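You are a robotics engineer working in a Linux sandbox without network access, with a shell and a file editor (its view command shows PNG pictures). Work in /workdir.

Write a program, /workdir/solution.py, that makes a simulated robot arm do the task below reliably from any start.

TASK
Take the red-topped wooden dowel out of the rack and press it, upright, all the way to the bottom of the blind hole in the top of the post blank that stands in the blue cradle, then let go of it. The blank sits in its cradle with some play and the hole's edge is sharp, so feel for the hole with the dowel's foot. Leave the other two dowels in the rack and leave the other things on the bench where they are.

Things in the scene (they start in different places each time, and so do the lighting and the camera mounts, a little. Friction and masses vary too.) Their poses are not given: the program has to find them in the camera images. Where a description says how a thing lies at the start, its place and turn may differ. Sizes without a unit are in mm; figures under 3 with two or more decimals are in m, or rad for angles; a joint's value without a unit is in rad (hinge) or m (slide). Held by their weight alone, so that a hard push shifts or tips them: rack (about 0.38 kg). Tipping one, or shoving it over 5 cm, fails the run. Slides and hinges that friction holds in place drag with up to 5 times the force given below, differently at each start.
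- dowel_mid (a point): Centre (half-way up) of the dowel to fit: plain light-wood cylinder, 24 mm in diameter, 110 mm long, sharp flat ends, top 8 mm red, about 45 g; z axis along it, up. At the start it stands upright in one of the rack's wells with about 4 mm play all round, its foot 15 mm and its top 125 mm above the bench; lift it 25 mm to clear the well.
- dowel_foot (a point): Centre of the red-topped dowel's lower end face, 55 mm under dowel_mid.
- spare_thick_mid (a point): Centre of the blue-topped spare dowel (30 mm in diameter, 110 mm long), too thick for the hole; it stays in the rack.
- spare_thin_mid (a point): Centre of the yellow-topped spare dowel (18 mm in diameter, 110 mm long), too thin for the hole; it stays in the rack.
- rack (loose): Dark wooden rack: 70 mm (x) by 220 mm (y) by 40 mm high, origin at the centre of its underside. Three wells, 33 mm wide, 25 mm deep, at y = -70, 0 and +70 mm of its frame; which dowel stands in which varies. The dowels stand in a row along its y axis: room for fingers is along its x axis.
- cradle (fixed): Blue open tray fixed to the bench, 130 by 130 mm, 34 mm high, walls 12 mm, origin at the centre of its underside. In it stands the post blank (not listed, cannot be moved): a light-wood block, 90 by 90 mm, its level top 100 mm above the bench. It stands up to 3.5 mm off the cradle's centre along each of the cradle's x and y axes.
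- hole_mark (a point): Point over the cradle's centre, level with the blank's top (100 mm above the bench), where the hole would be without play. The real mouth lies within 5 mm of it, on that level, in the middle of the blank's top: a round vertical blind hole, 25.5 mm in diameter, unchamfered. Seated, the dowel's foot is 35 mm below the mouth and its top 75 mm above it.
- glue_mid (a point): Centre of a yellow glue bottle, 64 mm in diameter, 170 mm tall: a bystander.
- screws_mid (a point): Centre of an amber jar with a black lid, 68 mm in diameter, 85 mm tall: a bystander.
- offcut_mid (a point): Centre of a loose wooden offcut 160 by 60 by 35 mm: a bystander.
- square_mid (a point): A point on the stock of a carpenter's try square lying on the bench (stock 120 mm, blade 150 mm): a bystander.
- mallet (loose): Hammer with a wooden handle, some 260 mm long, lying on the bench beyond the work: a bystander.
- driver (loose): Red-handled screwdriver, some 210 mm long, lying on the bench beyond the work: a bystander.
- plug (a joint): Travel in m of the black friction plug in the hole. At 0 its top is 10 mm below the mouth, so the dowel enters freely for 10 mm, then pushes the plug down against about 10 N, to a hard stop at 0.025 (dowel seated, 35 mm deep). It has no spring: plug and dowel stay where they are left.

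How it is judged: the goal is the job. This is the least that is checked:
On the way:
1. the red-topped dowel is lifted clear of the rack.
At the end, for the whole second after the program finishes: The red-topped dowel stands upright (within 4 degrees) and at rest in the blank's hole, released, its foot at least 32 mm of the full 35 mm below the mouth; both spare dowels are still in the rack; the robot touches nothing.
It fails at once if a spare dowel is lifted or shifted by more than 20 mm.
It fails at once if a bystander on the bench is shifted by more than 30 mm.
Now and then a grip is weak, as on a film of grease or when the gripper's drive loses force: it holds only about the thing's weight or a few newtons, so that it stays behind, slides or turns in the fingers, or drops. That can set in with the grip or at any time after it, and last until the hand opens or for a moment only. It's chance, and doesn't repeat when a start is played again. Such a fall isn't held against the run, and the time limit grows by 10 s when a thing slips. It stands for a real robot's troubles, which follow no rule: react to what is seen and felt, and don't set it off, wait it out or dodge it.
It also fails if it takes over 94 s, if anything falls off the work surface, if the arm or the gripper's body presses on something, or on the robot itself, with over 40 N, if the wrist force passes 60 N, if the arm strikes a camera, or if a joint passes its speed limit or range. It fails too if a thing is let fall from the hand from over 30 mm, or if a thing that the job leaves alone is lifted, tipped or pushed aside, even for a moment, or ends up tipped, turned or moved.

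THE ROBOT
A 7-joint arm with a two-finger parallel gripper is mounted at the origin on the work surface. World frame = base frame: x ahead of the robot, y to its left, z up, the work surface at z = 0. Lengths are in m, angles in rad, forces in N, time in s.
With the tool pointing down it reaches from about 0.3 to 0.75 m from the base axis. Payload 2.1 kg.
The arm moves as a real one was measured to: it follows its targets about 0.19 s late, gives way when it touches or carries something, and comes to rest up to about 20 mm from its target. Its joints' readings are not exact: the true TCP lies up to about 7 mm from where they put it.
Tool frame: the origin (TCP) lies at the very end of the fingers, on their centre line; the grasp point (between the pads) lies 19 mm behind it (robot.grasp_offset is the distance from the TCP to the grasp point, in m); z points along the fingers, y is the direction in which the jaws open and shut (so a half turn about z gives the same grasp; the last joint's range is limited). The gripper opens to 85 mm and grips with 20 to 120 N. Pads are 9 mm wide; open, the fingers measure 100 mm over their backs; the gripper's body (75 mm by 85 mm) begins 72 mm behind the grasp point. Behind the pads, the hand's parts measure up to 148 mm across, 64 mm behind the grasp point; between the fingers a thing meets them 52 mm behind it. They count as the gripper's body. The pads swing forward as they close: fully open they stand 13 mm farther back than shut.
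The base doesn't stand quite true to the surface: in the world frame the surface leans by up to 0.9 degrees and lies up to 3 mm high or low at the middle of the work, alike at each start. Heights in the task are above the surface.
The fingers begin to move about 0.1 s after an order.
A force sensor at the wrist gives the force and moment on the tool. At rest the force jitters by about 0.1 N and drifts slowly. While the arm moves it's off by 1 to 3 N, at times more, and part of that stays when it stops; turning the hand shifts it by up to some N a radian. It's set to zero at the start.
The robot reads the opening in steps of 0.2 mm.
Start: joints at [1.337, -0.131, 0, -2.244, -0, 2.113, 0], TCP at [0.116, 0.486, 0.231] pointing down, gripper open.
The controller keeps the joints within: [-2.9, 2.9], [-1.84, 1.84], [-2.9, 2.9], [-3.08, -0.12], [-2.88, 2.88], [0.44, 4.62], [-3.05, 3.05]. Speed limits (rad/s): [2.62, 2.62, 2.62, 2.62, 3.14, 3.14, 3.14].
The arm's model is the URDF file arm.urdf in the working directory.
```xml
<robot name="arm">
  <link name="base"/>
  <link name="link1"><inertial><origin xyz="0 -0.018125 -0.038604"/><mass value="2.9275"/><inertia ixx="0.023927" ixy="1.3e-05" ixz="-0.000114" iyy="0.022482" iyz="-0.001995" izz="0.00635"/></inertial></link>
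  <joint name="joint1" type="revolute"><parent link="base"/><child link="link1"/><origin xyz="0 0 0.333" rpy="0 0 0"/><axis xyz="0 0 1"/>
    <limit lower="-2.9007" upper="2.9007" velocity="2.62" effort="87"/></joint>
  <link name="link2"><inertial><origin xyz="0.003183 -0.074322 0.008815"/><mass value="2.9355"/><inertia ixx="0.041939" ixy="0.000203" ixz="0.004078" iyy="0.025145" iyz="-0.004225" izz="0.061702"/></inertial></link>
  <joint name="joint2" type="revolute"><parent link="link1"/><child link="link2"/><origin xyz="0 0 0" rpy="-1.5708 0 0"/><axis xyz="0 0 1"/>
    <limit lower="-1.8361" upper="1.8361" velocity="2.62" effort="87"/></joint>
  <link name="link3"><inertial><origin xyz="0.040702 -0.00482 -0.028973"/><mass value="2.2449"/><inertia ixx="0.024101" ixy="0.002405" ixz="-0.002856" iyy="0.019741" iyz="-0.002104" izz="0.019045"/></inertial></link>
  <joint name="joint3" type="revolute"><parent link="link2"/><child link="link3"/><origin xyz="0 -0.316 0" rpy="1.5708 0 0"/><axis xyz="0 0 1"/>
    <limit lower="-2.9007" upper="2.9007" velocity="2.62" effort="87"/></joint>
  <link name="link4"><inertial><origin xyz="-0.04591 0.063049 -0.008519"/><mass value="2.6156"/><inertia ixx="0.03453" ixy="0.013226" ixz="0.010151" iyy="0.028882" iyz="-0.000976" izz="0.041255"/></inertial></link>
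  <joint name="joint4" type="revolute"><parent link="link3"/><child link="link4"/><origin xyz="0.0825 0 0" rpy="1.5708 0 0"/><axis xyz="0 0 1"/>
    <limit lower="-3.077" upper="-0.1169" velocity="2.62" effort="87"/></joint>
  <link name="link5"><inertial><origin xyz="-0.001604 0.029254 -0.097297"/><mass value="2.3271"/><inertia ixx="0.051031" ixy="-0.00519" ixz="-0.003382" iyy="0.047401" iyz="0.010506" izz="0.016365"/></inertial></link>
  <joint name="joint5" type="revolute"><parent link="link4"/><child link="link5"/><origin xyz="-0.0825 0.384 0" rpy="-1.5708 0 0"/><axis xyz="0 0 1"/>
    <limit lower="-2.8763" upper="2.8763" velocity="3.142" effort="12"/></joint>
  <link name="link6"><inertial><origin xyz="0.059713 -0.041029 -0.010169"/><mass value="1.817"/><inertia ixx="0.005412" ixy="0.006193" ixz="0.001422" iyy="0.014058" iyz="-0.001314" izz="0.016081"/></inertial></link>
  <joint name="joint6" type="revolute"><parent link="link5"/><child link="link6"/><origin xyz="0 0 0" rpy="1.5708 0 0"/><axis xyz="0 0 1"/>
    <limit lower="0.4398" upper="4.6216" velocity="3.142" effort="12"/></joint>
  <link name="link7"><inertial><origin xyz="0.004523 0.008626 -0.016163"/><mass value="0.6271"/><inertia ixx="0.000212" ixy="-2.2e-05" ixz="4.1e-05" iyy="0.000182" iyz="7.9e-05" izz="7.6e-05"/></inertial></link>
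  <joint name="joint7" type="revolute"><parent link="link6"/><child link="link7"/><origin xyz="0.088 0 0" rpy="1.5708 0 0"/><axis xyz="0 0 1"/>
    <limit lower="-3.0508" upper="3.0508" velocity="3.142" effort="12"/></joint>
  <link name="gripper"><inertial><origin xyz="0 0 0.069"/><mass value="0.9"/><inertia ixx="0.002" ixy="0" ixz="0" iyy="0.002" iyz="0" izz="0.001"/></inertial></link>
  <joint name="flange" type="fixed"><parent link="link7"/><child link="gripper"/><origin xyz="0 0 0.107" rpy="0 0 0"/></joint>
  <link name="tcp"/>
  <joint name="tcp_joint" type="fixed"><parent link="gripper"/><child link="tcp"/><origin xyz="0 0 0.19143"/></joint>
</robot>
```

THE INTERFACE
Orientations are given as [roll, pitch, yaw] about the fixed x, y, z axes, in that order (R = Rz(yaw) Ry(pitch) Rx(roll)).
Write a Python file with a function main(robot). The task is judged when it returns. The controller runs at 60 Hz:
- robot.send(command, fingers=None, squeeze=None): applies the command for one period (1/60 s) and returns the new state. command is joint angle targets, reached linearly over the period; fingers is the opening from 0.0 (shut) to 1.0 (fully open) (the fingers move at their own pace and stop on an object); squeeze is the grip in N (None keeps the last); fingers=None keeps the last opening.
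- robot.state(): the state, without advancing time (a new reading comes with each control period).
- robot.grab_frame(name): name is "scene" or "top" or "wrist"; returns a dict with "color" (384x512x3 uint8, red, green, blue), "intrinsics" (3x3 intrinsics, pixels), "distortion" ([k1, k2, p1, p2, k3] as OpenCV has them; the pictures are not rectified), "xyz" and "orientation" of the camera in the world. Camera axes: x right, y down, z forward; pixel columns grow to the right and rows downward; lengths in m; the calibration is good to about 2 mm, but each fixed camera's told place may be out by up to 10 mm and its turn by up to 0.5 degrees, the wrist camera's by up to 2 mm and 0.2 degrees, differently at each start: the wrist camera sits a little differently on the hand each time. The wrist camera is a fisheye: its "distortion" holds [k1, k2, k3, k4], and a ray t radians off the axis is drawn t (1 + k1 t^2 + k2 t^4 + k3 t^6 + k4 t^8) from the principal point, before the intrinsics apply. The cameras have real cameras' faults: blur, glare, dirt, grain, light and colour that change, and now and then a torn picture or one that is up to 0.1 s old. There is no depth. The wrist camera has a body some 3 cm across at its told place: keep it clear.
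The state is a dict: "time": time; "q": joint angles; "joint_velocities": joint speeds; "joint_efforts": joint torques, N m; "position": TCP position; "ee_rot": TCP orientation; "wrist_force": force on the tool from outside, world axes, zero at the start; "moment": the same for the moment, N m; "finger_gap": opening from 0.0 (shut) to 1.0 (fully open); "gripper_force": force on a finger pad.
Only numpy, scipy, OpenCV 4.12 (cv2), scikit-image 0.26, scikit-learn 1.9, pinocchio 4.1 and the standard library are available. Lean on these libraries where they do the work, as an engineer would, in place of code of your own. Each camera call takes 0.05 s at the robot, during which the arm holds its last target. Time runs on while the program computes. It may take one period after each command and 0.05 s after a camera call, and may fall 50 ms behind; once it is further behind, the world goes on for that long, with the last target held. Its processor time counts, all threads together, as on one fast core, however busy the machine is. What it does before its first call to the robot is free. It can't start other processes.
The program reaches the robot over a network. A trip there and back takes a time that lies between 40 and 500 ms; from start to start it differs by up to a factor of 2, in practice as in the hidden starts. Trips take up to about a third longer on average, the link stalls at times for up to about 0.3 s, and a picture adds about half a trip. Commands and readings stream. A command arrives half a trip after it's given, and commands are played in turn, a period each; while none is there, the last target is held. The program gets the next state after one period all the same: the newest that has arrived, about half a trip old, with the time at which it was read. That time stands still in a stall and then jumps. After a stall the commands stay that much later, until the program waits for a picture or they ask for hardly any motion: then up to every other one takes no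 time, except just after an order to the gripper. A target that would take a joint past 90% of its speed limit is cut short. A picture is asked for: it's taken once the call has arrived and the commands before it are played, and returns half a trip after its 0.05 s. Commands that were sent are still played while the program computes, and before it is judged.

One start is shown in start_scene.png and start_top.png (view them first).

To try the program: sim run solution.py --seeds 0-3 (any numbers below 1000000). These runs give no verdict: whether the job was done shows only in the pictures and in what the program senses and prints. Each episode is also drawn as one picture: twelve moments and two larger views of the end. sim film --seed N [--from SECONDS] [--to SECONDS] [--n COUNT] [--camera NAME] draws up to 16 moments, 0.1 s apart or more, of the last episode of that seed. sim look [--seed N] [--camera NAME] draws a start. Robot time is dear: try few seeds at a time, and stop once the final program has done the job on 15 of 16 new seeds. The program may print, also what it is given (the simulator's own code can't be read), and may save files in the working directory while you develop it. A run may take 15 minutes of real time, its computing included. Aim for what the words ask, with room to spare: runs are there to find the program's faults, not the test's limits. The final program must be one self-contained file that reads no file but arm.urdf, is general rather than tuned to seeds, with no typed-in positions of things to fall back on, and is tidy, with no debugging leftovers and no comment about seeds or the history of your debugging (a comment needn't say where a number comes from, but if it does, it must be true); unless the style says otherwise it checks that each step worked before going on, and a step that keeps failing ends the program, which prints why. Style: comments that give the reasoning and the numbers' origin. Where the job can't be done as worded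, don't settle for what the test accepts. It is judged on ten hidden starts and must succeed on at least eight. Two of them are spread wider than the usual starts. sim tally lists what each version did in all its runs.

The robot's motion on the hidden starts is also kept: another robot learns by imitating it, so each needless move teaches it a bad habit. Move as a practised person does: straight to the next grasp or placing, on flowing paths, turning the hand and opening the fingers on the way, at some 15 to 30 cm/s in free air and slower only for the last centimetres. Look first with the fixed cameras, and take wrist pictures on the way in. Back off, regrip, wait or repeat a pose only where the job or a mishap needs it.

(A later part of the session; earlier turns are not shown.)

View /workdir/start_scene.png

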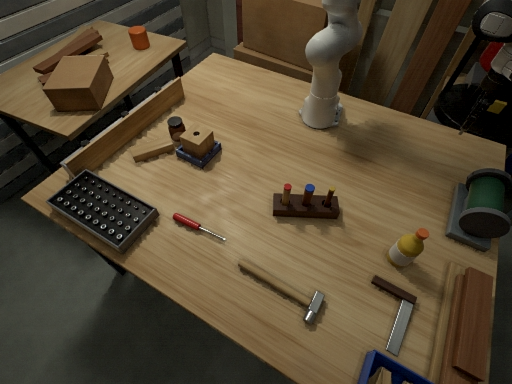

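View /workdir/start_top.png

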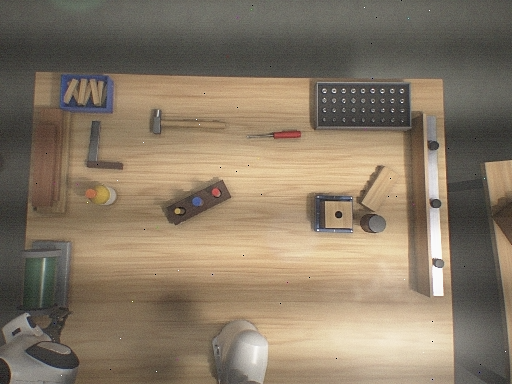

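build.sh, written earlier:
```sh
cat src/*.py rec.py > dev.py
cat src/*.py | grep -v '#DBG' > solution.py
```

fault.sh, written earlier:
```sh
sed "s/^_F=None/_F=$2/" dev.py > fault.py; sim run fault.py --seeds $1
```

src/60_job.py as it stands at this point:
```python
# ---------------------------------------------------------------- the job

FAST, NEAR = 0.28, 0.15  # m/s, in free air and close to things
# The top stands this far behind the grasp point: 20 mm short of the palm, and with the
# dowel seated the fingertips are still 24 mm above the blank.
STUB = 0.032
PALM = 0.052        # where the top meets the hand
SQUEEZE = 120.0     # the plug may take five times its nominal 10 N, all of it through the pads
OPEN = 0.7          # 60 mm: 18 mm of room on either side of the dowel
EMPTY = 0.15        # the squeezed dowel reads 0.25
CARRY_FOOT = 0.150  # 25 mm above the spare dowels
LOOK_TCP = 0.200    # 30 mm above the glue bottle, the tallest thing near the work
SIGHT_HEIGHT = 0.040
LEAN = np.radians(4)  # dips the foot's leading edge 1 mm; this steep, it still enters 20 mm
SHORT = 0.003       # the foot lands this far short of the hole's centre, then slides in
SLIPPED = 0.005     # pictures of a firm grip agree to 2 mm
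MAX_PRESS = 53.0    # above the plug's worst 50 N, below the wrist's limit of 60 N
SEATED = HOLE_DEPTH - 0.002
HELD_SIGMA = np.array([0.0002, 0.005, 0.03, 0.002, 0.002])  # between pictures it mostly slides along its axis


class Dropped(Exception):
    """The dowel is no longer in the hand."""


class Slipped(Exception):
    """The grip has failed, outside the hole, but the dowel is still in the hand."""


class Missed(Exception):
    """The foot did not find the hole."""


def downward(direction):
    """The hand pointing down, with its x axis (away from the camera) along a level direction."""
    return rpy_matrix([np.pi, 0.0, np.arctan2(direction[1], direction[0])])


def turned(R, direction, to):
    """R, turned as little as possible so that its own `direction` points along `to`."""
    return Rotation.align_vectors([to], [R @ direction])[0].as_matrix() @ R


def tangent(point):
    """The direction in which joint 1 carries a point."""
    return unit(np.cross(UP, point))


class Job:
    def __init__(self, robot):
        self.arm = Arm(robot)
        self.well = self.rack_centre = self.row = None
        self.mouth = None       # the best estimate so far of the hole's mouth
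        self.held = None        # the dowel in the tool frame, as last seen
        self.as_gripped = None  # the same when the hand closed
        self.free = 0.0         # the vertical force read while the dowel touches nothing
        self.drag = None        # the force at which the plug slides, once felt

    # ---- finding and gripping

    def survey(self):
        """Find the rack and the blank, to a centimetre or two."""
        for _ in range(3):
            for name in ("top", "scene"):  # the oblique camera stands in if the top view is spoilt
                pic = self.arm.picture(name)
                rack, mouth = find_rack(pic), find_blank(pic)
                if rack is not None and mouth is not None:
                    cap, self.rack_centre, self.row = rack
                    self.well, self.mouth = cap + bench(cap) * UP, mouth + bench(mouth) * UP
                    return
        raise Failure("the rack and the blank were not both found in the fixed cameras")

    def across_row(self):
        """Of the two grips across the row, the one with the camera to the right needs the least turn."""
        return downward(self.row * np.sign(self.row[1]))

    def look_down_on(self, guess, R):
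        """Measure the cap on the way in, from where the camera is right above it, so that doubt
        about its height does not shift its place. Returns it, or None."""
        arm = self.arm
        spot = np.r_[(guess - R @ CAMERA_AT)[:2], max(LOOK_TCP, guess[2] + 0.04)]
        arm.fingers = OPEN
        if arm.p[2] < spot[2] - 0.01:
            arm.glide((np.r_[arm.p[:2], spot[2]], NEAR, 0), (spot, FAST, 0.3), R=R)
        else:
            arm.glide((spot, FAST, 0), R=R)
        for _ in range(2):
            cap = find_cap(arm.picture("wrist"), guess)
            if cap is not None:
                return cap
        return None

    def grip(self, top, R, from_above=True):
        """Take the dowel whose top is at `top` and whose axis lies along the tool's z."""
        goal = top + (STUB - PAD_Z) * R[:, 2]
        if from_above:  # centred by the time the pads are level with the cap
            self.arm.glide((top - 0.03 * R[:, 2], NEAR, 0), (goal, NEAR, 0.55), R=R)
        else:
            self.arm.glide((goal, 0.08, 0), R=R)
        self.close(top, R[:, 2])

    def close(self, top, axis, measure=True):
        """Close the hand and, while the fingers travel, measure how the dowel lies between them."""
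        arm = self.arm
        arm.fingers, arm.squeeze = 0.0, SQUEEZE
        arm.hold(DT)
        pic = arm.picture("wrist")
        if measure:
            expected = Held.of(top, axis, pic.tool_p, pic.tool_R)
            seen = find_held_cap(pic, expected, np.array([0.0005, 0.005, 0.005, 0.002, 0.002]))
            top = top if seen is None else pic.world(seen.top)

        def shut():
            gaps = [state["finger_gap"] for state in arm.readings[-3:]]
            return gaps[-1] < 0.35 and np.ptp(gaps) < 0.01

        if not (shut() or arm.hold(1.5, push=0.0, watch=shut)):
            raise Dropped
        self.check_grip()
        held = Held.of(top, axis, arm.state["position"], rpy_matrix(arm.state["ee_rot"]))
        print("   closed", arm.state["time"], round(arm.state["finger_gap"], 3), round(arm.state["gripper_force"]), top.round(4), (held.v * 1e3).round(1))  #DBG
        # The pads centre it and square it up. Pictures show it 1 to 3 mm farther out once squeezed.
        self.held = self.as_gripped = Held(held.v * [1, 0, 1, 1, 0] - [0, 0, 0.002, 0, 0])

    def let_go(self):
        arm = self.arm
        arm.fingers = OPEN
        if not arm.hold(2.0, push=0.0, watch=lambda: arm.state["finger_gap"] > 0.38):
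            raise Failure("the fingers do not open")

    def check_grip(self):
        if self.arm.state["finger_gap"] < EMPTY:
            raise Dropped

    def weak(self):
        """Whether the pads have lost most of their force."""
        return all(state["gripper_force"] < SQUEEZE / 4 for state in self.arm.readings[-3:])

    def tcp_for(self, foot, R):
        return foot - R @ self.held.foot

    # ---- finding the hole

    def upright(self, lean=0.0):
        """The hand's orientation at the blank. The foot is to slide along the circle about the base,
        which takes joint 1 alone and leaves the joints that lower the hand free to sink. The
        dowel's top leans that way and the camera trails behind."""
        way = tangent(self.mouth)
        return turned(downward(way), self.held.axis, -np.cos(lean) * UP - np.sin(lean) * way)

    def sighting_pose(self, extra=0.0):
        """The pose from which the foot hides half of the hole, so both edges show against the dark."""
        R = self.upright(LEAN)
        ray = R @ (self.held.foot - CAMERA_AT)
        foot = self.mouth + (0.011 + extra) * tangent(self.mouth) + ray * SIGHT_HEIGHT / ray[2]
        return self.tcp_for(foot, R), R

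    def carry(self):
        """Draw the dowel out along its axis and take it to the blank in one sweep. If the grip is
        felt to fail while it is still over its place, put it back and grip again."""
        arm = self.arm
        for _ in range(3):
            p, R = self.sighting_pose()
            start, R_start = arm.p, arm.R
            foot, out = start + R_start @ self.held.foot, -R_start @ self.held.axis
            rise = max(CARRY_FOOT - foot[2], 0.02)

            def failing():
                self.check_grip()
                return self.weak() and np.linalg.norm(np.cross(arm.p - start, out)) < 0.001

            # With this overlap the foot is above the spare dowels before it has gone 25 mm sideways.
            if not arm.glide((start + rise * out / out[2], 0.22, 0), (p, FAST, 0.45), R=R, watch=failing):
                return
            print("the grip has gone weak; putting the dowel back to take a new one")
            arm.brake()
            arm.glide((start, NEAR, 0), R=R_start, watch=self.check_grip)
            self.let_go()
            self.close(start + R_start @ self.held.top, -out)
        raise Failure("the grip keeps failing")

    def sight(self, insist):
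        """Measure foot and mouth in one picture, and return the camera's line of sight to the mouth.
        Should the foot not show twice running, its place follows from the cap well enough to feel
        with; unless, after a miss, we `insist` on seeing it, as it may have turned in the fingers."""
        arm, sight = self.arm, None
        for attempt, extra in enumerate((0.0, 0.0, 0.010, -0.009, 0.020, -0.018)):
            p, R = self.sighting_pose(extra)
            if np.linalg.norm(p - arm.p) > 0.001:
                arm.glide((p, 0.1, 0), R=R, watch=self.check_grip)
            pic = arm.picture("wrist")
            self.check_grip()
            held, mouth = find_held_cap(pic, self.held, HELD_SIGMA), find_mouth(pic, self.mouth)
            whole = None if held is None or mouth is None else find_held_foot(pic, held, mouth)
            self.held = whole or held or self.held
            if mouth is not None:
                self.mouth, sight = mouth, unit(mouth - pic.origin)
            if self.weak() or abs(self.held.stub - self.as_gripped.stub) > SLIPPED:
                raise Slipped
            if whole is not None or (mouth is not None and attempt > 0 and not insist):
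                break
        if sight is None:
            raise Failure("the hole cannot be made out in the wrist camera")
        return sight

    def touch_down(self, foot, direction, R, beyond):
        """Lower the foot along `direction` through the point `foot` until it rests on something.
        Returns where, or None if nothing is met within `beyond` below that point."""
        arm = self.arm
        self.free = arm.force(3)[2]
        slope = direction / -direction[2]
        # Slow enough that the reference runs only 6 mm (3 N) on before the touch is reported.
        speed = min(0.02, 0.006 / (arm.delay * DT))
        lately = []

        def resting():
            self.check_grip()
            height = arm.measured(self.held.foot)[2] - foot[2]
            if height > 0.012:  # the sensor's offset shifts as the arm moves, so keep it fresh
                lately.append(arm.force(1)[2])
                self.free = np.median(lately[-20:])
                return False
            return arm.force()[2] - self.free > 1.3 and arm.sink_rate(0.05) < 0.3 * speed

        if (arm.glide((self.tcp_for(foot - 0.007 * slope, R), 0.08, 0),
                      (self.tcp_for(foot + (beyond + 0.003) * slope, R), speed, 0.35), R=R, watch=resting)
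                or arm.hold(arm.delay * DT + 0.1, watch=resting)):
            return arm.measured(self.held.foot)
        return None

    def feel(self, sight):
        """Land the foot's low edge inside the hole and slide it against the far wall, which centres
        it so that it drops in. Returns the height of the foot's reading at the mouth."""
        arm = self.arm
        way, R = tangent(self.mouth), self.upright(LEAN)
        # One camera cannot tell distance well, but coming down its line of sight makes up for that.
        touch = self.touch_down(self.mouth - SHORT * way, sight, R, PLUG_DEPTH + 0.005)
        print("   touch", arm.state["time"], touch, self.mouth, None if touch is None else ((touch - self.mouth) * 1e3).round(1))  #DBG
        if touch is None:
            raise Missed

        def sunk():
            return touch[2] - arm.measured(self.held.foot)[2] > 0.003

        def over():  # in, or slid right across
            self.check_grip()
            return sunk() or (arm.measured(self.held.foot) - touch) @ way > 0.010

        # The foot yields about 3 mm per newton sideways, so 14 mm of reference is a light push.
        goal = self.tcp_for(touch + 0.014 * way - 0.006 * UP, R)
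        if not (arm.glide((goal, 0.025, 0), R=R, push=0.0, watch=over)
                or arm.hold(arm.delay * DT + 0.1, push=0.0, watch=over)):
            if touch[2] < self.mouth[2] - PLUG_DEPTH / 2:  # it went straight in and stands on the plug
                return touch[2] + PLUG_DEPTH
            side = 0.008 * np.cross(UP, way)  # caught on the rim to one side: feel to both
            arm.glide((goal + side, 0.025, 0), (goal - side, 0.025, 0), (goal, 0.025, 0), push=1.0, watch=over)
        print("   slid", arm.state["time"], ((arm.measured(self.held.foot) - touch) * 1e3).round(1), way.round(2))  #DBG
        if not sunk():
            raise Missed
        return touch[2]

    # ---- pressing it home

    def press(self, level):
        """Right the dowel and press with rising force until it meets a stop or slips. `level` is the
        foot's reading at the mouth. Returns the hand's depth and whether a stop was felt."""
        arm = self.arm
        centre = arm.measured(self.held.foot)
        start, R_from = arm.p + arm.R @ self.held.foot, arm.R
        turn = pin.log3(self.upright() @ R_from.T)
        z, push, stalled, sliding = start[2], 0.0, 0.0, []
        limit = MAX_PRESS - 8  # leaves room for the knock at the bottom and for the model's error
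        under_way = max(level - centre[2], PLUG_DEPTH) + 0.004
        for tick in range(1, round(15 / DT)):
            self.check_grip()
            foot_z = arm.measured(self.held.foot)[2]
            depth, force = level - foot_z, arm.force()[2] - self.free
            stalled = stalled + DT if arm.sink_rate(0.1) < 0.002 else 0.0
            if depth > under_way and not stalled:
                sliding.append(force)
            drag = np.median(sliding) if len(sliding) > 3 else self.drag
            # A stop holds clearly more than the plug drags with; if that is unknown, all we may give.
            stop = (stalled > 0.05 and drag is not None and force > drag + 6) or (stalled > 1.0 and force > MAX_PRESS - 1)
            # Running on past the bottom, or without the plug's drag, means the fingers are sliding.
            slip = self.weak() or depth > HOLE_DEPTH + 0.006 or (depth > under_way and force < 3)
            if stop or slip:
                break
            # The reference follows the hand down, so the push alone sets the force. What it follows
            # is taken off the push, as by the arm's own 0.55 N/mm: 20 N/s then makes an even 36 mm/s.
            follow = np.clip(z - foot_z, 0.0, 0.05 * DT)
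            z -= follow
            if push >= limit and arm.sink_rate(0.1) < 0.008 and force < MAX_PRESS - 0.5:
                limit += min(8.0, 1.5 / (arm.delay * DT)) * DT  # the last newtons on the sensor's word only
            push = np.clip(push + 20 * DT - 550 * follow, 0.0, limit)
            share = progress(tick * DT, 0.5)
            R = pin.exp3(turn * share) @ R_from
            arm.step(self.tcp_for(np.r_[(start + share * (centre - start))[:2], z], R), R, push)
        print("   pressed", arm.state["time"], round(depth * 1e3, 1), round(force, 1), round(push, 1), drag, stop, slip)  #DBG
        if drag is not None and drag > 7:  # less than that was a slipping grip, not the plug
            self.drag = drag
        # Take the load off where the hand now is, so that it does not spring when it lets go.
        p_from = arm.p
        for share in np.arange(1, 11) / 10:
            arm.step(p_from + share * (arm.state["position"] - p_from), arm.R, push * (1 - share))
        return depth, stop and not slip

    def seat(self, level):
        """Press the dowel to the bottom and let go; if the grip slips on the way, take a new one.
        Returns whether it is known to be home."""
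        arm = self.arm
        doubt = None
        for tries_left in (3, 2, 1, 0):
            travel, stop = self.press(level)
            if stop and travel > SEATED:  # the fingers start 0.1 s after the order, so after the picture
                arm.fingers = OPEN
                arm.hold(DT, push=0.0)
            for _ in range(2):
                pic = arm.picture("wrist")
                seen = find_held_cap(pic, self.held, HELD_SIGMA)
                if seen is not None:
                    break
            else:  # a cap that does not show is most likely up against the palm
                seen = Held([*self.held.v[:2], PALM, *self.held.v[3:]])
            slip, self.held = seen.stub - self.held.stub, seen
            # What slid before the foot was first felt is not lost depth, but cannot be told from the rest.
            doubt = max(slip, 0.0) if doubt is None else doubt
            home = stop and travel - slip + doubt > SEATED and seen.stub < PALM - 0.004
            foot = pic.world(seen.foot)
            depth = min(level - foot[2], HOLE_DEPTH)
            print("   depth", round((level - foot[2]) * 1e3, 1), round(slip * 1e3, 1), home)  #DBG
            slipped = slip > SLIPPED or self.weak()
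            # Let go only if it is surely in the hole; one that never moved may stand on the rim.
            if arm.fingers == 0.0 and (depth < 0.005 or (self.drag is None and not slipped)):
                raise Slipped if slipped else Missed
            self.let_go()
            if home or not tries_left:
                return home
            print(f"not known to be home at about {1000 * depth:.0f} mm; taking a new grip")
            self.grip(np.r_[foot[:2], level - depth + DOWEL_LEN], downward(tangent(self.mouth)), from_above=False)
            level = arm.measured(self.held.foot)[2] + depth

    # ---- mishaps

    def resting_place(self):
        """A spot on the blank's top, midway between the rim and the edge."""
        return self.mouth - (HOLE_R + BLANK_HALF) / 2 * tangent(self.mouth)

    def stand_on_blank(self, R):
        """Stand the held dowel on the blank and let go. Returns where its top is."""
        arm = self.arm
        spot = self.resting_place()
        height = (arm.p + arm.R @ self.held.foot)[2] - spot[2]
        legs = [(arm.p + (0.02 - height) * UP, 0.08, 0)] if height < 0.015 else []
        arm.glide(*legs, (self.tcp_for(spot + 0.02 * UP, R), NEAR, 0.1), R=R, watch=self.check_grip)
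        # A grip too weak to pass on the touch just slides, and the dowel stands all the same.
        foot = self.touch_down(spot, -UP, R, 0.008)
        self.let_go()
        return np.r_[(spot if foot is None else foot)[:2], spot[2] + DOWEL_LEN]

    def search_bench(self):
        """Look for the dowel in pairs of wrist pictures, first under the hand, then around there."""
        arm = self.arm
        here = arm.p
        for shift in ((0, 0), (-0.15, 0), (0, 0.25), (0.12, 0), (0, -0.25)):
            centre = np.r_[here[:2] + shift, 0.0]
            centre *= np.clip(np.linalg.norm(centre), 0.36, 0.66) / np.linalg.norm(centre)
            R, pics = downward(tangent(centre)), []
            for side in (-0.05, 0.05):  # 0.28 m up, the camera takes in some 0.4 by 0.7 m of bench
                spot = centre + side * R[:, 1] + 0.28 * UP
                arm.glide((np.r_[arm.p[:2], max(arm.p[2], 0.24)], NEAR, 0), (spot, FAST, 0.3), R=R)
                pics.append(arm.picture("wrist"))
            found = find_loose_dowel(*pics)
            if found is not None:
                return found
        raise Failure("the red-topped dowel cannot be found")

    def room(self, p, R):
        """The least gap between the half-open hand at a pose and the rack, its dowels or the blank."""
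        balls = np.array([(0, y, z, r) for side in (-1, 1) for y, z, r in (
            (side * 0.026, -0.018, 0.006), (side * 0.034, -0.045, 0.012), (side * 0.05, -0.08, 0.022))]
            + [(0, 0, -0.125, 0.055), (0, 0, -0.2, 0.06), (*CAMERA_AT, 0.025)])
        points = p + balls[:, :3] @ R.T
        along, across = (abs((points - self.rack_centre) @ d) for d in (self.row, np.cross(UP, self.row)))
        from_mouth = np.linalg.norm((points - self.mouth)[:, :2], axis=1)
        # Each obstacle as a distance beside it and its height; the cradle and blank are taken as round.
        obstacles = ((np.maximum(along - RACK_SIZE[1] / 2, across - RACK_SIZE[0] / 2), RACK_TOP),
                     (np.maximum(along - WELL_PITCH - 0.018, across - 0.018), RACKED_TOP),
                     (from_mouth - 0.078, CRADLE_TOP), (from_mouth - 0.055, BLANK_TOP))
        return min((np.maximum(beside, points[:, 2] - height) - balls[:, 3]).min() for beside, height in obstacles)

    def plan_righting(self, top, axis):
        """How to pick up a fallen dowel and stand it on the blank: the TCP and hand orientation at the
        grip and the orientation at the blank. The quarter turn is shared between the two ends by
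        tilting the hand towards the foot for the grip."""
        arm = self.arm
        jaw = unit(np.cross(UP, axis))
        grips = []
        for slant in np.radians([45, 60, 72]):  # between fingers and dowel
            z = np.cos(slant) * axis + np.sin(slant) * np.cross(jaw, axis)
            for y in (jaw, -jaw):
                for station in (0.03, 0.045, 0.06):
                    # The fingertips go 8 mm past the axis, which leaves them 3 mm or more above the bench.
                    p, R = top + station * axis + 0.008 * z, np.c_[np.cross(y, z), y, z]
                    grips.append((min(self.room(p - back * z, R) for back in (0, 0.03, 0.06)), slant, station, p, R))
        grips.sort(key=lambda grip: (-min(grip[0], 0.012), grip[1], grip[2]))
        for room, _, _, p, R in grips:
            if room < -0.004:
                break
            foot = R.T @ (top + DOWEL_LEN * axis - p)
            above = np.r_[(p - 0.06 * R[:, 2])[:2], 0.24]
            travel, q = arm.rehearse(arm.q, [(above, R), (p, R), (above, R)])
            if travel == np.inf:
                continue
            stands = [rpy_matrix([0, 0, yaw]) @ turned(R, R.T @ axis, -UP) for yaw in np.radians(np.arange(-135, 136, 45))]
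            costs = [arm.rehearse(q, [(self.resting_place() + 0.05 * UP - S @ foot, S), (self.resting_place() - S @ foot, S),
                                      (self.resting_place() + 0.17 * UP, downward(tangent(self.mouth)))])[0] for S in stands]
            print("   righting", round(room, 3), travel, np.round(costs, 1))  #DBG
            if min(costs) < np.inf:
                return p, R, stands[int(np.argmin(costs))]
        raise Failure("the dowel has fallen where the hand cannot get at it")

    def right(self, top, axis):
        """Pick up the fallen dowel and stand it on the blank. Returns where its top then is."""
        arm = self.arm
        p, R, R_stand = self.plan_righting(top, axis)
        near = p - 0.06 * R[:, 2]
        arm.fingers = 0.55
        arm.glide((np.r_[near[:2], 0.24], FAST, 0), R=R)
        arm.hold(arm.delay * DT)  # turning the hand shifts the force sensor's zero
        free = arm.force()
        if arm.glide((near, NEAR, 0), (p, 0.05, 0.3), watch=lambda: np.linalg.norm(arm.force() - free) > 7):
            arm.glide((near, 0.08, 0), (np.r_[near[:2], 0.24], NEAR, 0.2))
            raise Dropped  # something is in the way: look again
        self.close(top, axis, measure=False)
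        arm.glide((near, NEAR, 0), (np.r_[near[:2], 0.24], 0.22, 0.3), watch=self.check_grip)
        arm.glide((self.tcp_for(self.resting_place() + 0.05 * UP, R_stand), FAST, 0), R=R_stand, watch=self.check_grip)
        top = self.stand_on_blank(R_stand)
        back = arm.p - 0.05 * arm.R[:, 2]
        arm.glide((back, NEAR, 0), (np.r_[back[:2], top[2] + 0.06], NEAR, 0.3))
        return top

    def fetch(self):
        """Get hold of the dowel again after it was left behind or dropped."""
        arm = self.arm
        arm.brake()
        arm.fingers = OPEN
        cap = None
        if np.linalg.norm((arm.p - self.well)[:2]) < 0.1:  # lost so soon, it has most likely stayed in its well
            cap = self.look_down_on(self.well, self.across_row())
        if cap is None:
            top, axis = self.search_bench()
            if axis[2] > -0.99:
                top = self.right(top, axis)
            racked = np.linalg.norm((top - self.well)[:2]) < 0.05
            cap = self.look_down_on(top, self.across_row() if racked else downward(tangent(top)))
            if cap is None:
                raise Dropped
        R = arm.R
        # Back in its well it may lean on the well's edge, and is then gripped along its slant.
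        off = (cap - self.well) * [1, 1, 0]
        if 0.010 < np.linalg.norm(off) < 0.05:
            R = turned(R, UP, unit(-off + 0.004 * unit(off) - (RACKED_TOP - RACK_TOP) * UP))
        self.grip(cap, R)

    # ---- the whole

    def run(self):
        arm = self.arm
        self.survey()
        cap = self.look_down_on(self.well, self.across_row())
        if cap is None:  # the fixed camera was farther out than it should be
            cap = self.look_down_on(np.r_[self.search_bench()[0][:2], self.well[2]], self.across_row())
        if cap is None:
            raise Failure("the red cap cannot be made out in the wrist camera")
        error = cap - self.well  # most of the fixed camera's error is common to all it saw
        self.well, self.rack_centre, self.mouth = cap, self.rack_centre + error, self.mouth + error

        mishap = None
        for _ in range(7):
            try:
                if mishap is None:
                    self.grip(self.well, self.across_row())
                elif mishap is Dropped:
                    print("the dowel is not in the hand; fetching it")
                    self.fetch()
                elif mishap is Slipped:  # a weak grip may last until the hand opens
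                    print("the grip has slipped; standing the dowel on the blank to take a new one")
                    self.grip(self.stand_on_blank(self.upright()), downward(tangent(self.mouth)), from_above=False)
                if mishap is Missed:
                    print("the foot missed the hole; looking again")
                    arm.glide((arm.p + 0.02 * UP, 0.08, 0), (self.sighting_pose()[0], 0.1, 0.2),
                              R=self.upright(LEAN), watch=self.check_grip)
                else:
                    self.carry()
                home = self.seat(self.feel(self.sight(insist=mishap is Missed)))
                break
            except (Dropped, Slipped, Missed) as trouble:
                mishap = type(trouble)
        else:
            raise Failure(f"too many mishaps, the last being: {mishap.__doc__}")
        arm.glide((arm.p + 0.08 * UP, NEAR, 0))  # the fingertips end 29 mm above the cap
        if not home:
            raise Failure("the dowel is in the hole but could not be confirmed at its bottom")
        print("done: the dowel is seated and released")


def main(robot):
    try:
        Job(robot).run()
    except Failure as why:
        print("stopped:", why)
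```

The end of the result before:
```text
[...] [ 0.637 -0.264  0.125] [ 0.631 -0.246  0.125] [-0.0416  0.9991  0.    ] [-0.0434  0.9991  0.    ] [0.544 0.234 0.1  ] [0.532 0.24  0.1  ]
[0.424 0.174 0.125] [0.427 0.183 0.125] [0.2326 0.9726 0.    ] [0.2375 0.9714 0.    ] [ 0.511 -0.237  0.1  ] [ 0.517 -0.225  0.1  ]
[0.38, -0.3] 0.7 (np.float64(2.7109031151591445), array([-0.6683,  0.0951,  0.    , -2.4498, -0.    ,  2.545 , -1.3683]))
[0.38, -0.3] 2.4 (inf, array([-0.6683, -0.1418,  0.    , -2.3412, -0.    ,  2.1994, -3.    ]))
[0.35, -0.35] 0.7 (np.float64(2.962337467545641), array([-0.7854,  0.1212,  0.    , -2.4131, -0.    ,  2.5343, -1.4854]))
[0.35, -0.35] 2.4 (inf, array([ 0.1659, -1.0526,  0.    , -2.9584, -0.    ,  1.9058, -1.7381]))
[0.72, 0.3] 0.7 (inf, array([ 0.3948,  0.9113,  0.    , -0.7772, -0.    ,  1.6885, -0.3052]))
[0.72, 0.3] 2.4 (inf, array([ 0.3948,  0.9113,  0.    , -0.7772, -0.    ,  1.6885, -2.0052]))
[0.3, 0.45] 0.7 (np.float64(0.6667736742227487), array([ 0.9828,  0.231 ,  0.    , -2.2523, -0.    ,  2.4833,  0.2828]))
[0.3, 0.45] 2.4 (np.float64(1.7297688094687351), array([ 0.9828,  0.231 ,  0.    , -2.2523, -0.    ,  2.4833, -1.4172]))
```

```bash
cd /workdir; python3 - <<'E'
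def rep(s,a,b):
    assert a in s,a
    return s.replace(a,b)
s=open('src/60_job.py').read()
a=s.index('    def across_row'); b=s.index('        for _ in range(2):\n            cap = find_cap')
s=s[:a]+'''    def across_row(self):
        """The grip across the row. Joint 7 stands at the bearing less the hand's yaw; of the two
        ways round, this takes the one with the camera leading, unless that nears its limit."""
        bearing = np.arctan2(self.well[1], self.well[0])
        yaw = np.arctan2(self.row[1], self.row[0])
        joint7 = (bearing - yaw + 2.8) % np.pi - 2.8
        return rpy_matrix([np.pi, 0.0, bearing - joint7])

    def look_down_on(self, guess, R):
        """Measure the cap on the way in, from where the camera is right above it, so that doubt
        about its height does not shift its place. Returns it, or None."""
        arm = self.arm
        spot = within_reach(np.r_[(guess - R @ CAMERA_AT)[:2], max(LOOK_TCP, guess[2] + 0.04)])
        legs = [(spot, FAST, 0.45)]
        if arm.p[2] < spot[2] - 0.01:
            legs = [(np.r_[arm.p[:2], spot[2]], NEAR, 0), (spot, FAST, 0.3)]
        elif np.linalg.norm((arm.p + spot)[:2] / 2) < REACH[0]:  # bow out round the base
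            legs.insert(0, (within_reach((arm.p + spot) / 2) * [1.08, 1.08, 1], FAST, 0))
        arm.fingers = OPEN
        arm.glide(*legs, R=R)
'''+s[b:]
s=rep(s,'''class Job:''','''def within_reach(point):
    radius = np.linalg.norm(point[:2])
    return np.r_[point[:2] * np.clip(radius, *REACH) / radius, point[2]]


class Job:''')
s=rep(s,"SIGHT_HEIGHT =","REACH = (0.32, 0.74)  # from the base axis, a little inside the stated reach\nSIGHT_HEIGHT =")
open('src/60_job.py','w').write(s)
E
sh build.sh
echo C slip in press;  sh fault.sh 17 "('F>8 and d>.1 and z<.15',.29,200,117.)" | grep -v picture:
echo A stay behind; sh fault.sh 18 "('True',.31,100,117.)" | grep -v picture:
echo E max force; sed 's/force > drag + 6/force > drag + 600/' dev.py > fault.py; sim run fault.py --seeds 19 | grep -v picture:
echo F weak at touch; sh fault.sh 20 "('d>.1 and z<.163',.285,300,117.)" | grep -v picture:
```

```text
C slip in press
seed 17: ran (18.67 s, 0.23 s of it while the program computed)
  peaks (forces smoothed over 0.04 s; joint_speed as a share of its limit): {'wrist_N': 28.12, 'joint_speed': 0.3}
  printed:
       cap 0.93 60 [ 0.4656 -0.1356  0.0124]
       heldcap [21, 18] [ 0.6  1.5 35.6 -0.2  0.6]
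       closed 5.4583 0.244 117 [ 0.4666 -0.135   0.1274] [ 0.8  1.  35.1  0.5 -1.2]
       heldcap [18, 19] [ 0.9  0.4 34.5 -0.1  0.2]
       mouth 68.2 31 [0.455  0.0787 0.101 ]
       foot 16 16 12.7 [ 1.2  0.4 34.5  6.2  1.2]
       touch 8.9167 [0.45603113 0.07493796 0.10318255] [0.45498714 0.07867993 0.10099746] [ 1.  -3.7  2.2]
       slid 9.6333 [-0.4  3.7 -3.3] [-0.17  0.99  0.  ]
       FAULT 10.35
       pressed 11.2833 41.7 4.8 13.7 6.123032342488839 False True
       heldcap [5, 0] [ 1.2 -0.3 42.   6.2  1.2]
       heldcap [13] [ 1.2  0.1 69.2  6.2  1.2]
       depth 10.8 34.7 False
    not known to be home at about 11 mm; taking a new grip
       heldcap [21, 17] [ 0.   0.4 31.9  0.5 -1.4]
       closed 13.5917 0.247 117 [0.4552 0.0775 0.2031] [-0.1  0.4 31.2  0.  -1.7]
       pressed 15.5583 36.2 21.8 26.2 12.456507080507023 True False
       heldcap [18, 17] [-0.1  0.5 31.6  0.4  0. ]
       depth 33.6 2.4 True
    done: the dowel is seated and released
    data/run_1799220246700718729.pkl
1 run
A stay behind
seed 18: ran (14.54 s, 0.15 s of it while the program computed)
  peaks (forces smoothed over 0.04 s; joint_speed as a share of its limit): {'wrist_N': 3.44, 'joint_speed': 0.52}
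  printed:
       cap 0.92 60 [0.4756 0.1119 0.0125]
       heldcap [10, 16] [ 1.9 -1.1 33.4 -0.7 -0.3]
       FAULT 5.2917
       closed 5.3417 0.247 117 [0.4751 0.1141 0.1272] [ 1.7 -1.6 32.9 -0.1 -1.8]
    the dowel is not in the hand; fetching it
       loose 1.0 0.87 [0.477 0.127 0.111] [-0.19  0.61 -0.77] [0.024 0.019]
       loose 1.35 0.42 [0.476 0.125 0.113] [-0.08  1.   -0.  ] [0.024 0.019]
    stopped: the dowel has fallen where the hand cannot get at it
    data/run_1799220274544782949.pkl
1 run
E max force
seed 19: ran (17.22 s, 0.33 s of it while the program computed)
  peaks (forces smoothed over 0.04 s; joint_speed as a share of its limit): {'wrist_N': 52.8, 'joint_speed': 0.24}
  printed:
       cap 0.91 60 [0.5306 0.2451 0.0127]
       heldcap [20, 19] [ 1.  -1.  34.7 -0.9 -1. ]
       closed 5.1 0.247 117 [0.5298 0.2458 0.1299] [ 0.8 -1.1 34.4 -1.2 -1.5]
       heldcap [17, 19] [ 1.1  1.3 34.5 -2.3  0. ]
       mouth 64.4 27 [ 0.4167 -0.1364  0.0994]
       foot 13 13 16.6 [ 1.4  1.3 34.3  4.6  1.8]
       touch 9.5 [ 0.4166121  -0.1393723   0.10028728] [ 0.41667919 -0.13635206  0.09937749] [-0.1 -3.   0.9]
       slid 9.8833 [-0.   1.4 -3. ] [ 0.31  0.95 -0.  ]
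       pressed 14.0333 35.8 52.1 50.4 12.484338850003663 True False
       heldcap [17, 17] [ 1.6  1.2 34.   3.7  1.8]
       depth 35.4 -0.3 True
    done: the dowel is seated and released
    data/run_1799220312035634860.pkl
1 run
F weak at touch
seed 20: ran (45.31 s, 0.74 s of it while the program computed)
  peaks (forces smoothed over 0.04 s; joint_speed as a share of its limit): {'wrist_N': 24.95, 'joint_speed': 0.44}
  printed:
       cap 0.92 60 [0.5296 0.0801 0.0124]
       heldcap [18, 17] [ 2.4  0.6 32.4 -1.4  0.5]
       closed 4.9917 0.247 117 [0.5286 0.0817 0.1258] [ 2.6  0.2 31.8  0.7 -1.2]
       heldcap [18, 18] [ 2.8 -0.6 31.4 -0.1  0.2]
       mouth 52.0 22 [ 0.4519 -0.247   0.0984]
       foot 14 14 9.6 [ 2.9 -0.5 31.3 -0.4  6.9]
       FAULT 8.7583
       touch 10.3167 None [ 0.45185619 -0.2469687   0.0983875 ] None
    the foot missed the hole; looking again
       heldcap [6, 0] [ 2.9  8.7 -5.8 -0.4  6.9]
       heldcap [3] [ 2.9  0.7 30.8 -0.4  6.9]
       mouth 65.4 31 [ 0.4516 -0.247   0.0984]
       heldcap [5, 0] [ 2.9  7.4 -5.7 -0.4  6.9]
       heldcap [3] [ 2.9  0.4 30.3 -0.4  6.9]
       mouth 65.8 30 [ 0.4517 -0.247   0.0984]
       heldcap [6, 0] [  2.9   8.2 -13.4  -0.4   6.9]
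       heldcap [0] [ 2.9 -0.5 31.3 -0.4  6.9]
       mouth 67.8 30 [ 0.4516 -0.247   0.0984]
       heldcap [5, 0] [ 2.9  7.9  2.2 -0.4  6.9]
       heldcap [4] [ 2.9  0.6 30.7 -0.4  6.9]
       mouth 67.7 30 [ 0.4517 -0.2468  0.0984]
       heldcap [6, 0] [  2.9   7.1 -22.   -0.4   6.9]
       heldcap [0] [ 2.9 -0.5 31.3 -0.4  6.9]
       mouth 67.4 30 [ 0.4517 -0.2472  0.0984]
    the dowel is not in the hand; fetching it
       loose 1.0 0.67 [ 0.503 -0.139  0.007] [ 0.46  0.89 -0.  ] [0.021 0.022]
       loose 1.35 0.67 [ 0.505 -0.143  0.011] [ 0.44  0.9  -0.  ] [0.021 0.022]
       righting 0.018 4.149978198428044 [inf inf inf inf inf inf inf]
       righting 0.016 1.4585342856804924 [inf inf 3.  2.7 4.3 inf inf]
       closed 23.5583 0.198 118 [ 0.503  -0.1464  0.0113] [-3.7900e+01 -1.4000e+00  2.0800e+01  3.0709e+03 -1.4000e+00]
       cap 0.93 58 [ 0.4361 -0.2725  0.0122]
       heldcap [21, 19] [ 1.  -1.2 32.9 -1.5  1.9]
       closed 34.975 0.247 117 [ 0.4364 -0.2709  0.2081] [ 0.9 -1.7 32.4 -0.5 -0.2]
    the grip has gone weak; putting the dowel back to take a new one
       heldcap [21, 19] [ 1.6  0.2 33.5 -1.1  2.2]
       closed 36.8917 0.247 117 [ 0.4368 -0.2719  0.2075] [ 1.5 -0.1 32.9 -1.1  0.6]
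       heldcap [17, 17] [ 1.7 -0.5 32.7 -1.9  0.1]
       mouth 66.7 30 [ 0.4516 -0.247   0.0984]
       foot 14 15 15.0 [ 1.7 -0.4 32.5 -4.6  1.7]
       touch 39.45 [ 0.45036885 -0.2496424   0.09658398] [ 0.45158883 -0.24701001  0.09838723] [-1.2 -2.6 -1.8]
       slid 40.3167 [ 1.9  3.8 -3.1] [ 0.48  0.88 -0.  ]
       pressed 42.3 35.1 21.2 23.6 12.926922721456037 True False
       heldcap [18, 17] [ 1.8 -0.5 32.4 -4.6  1.7]
       depth 34.9 -0.0 True
    done: the dowel is seated and released
    data/run_1799220399077392489.pkl
1 run
```

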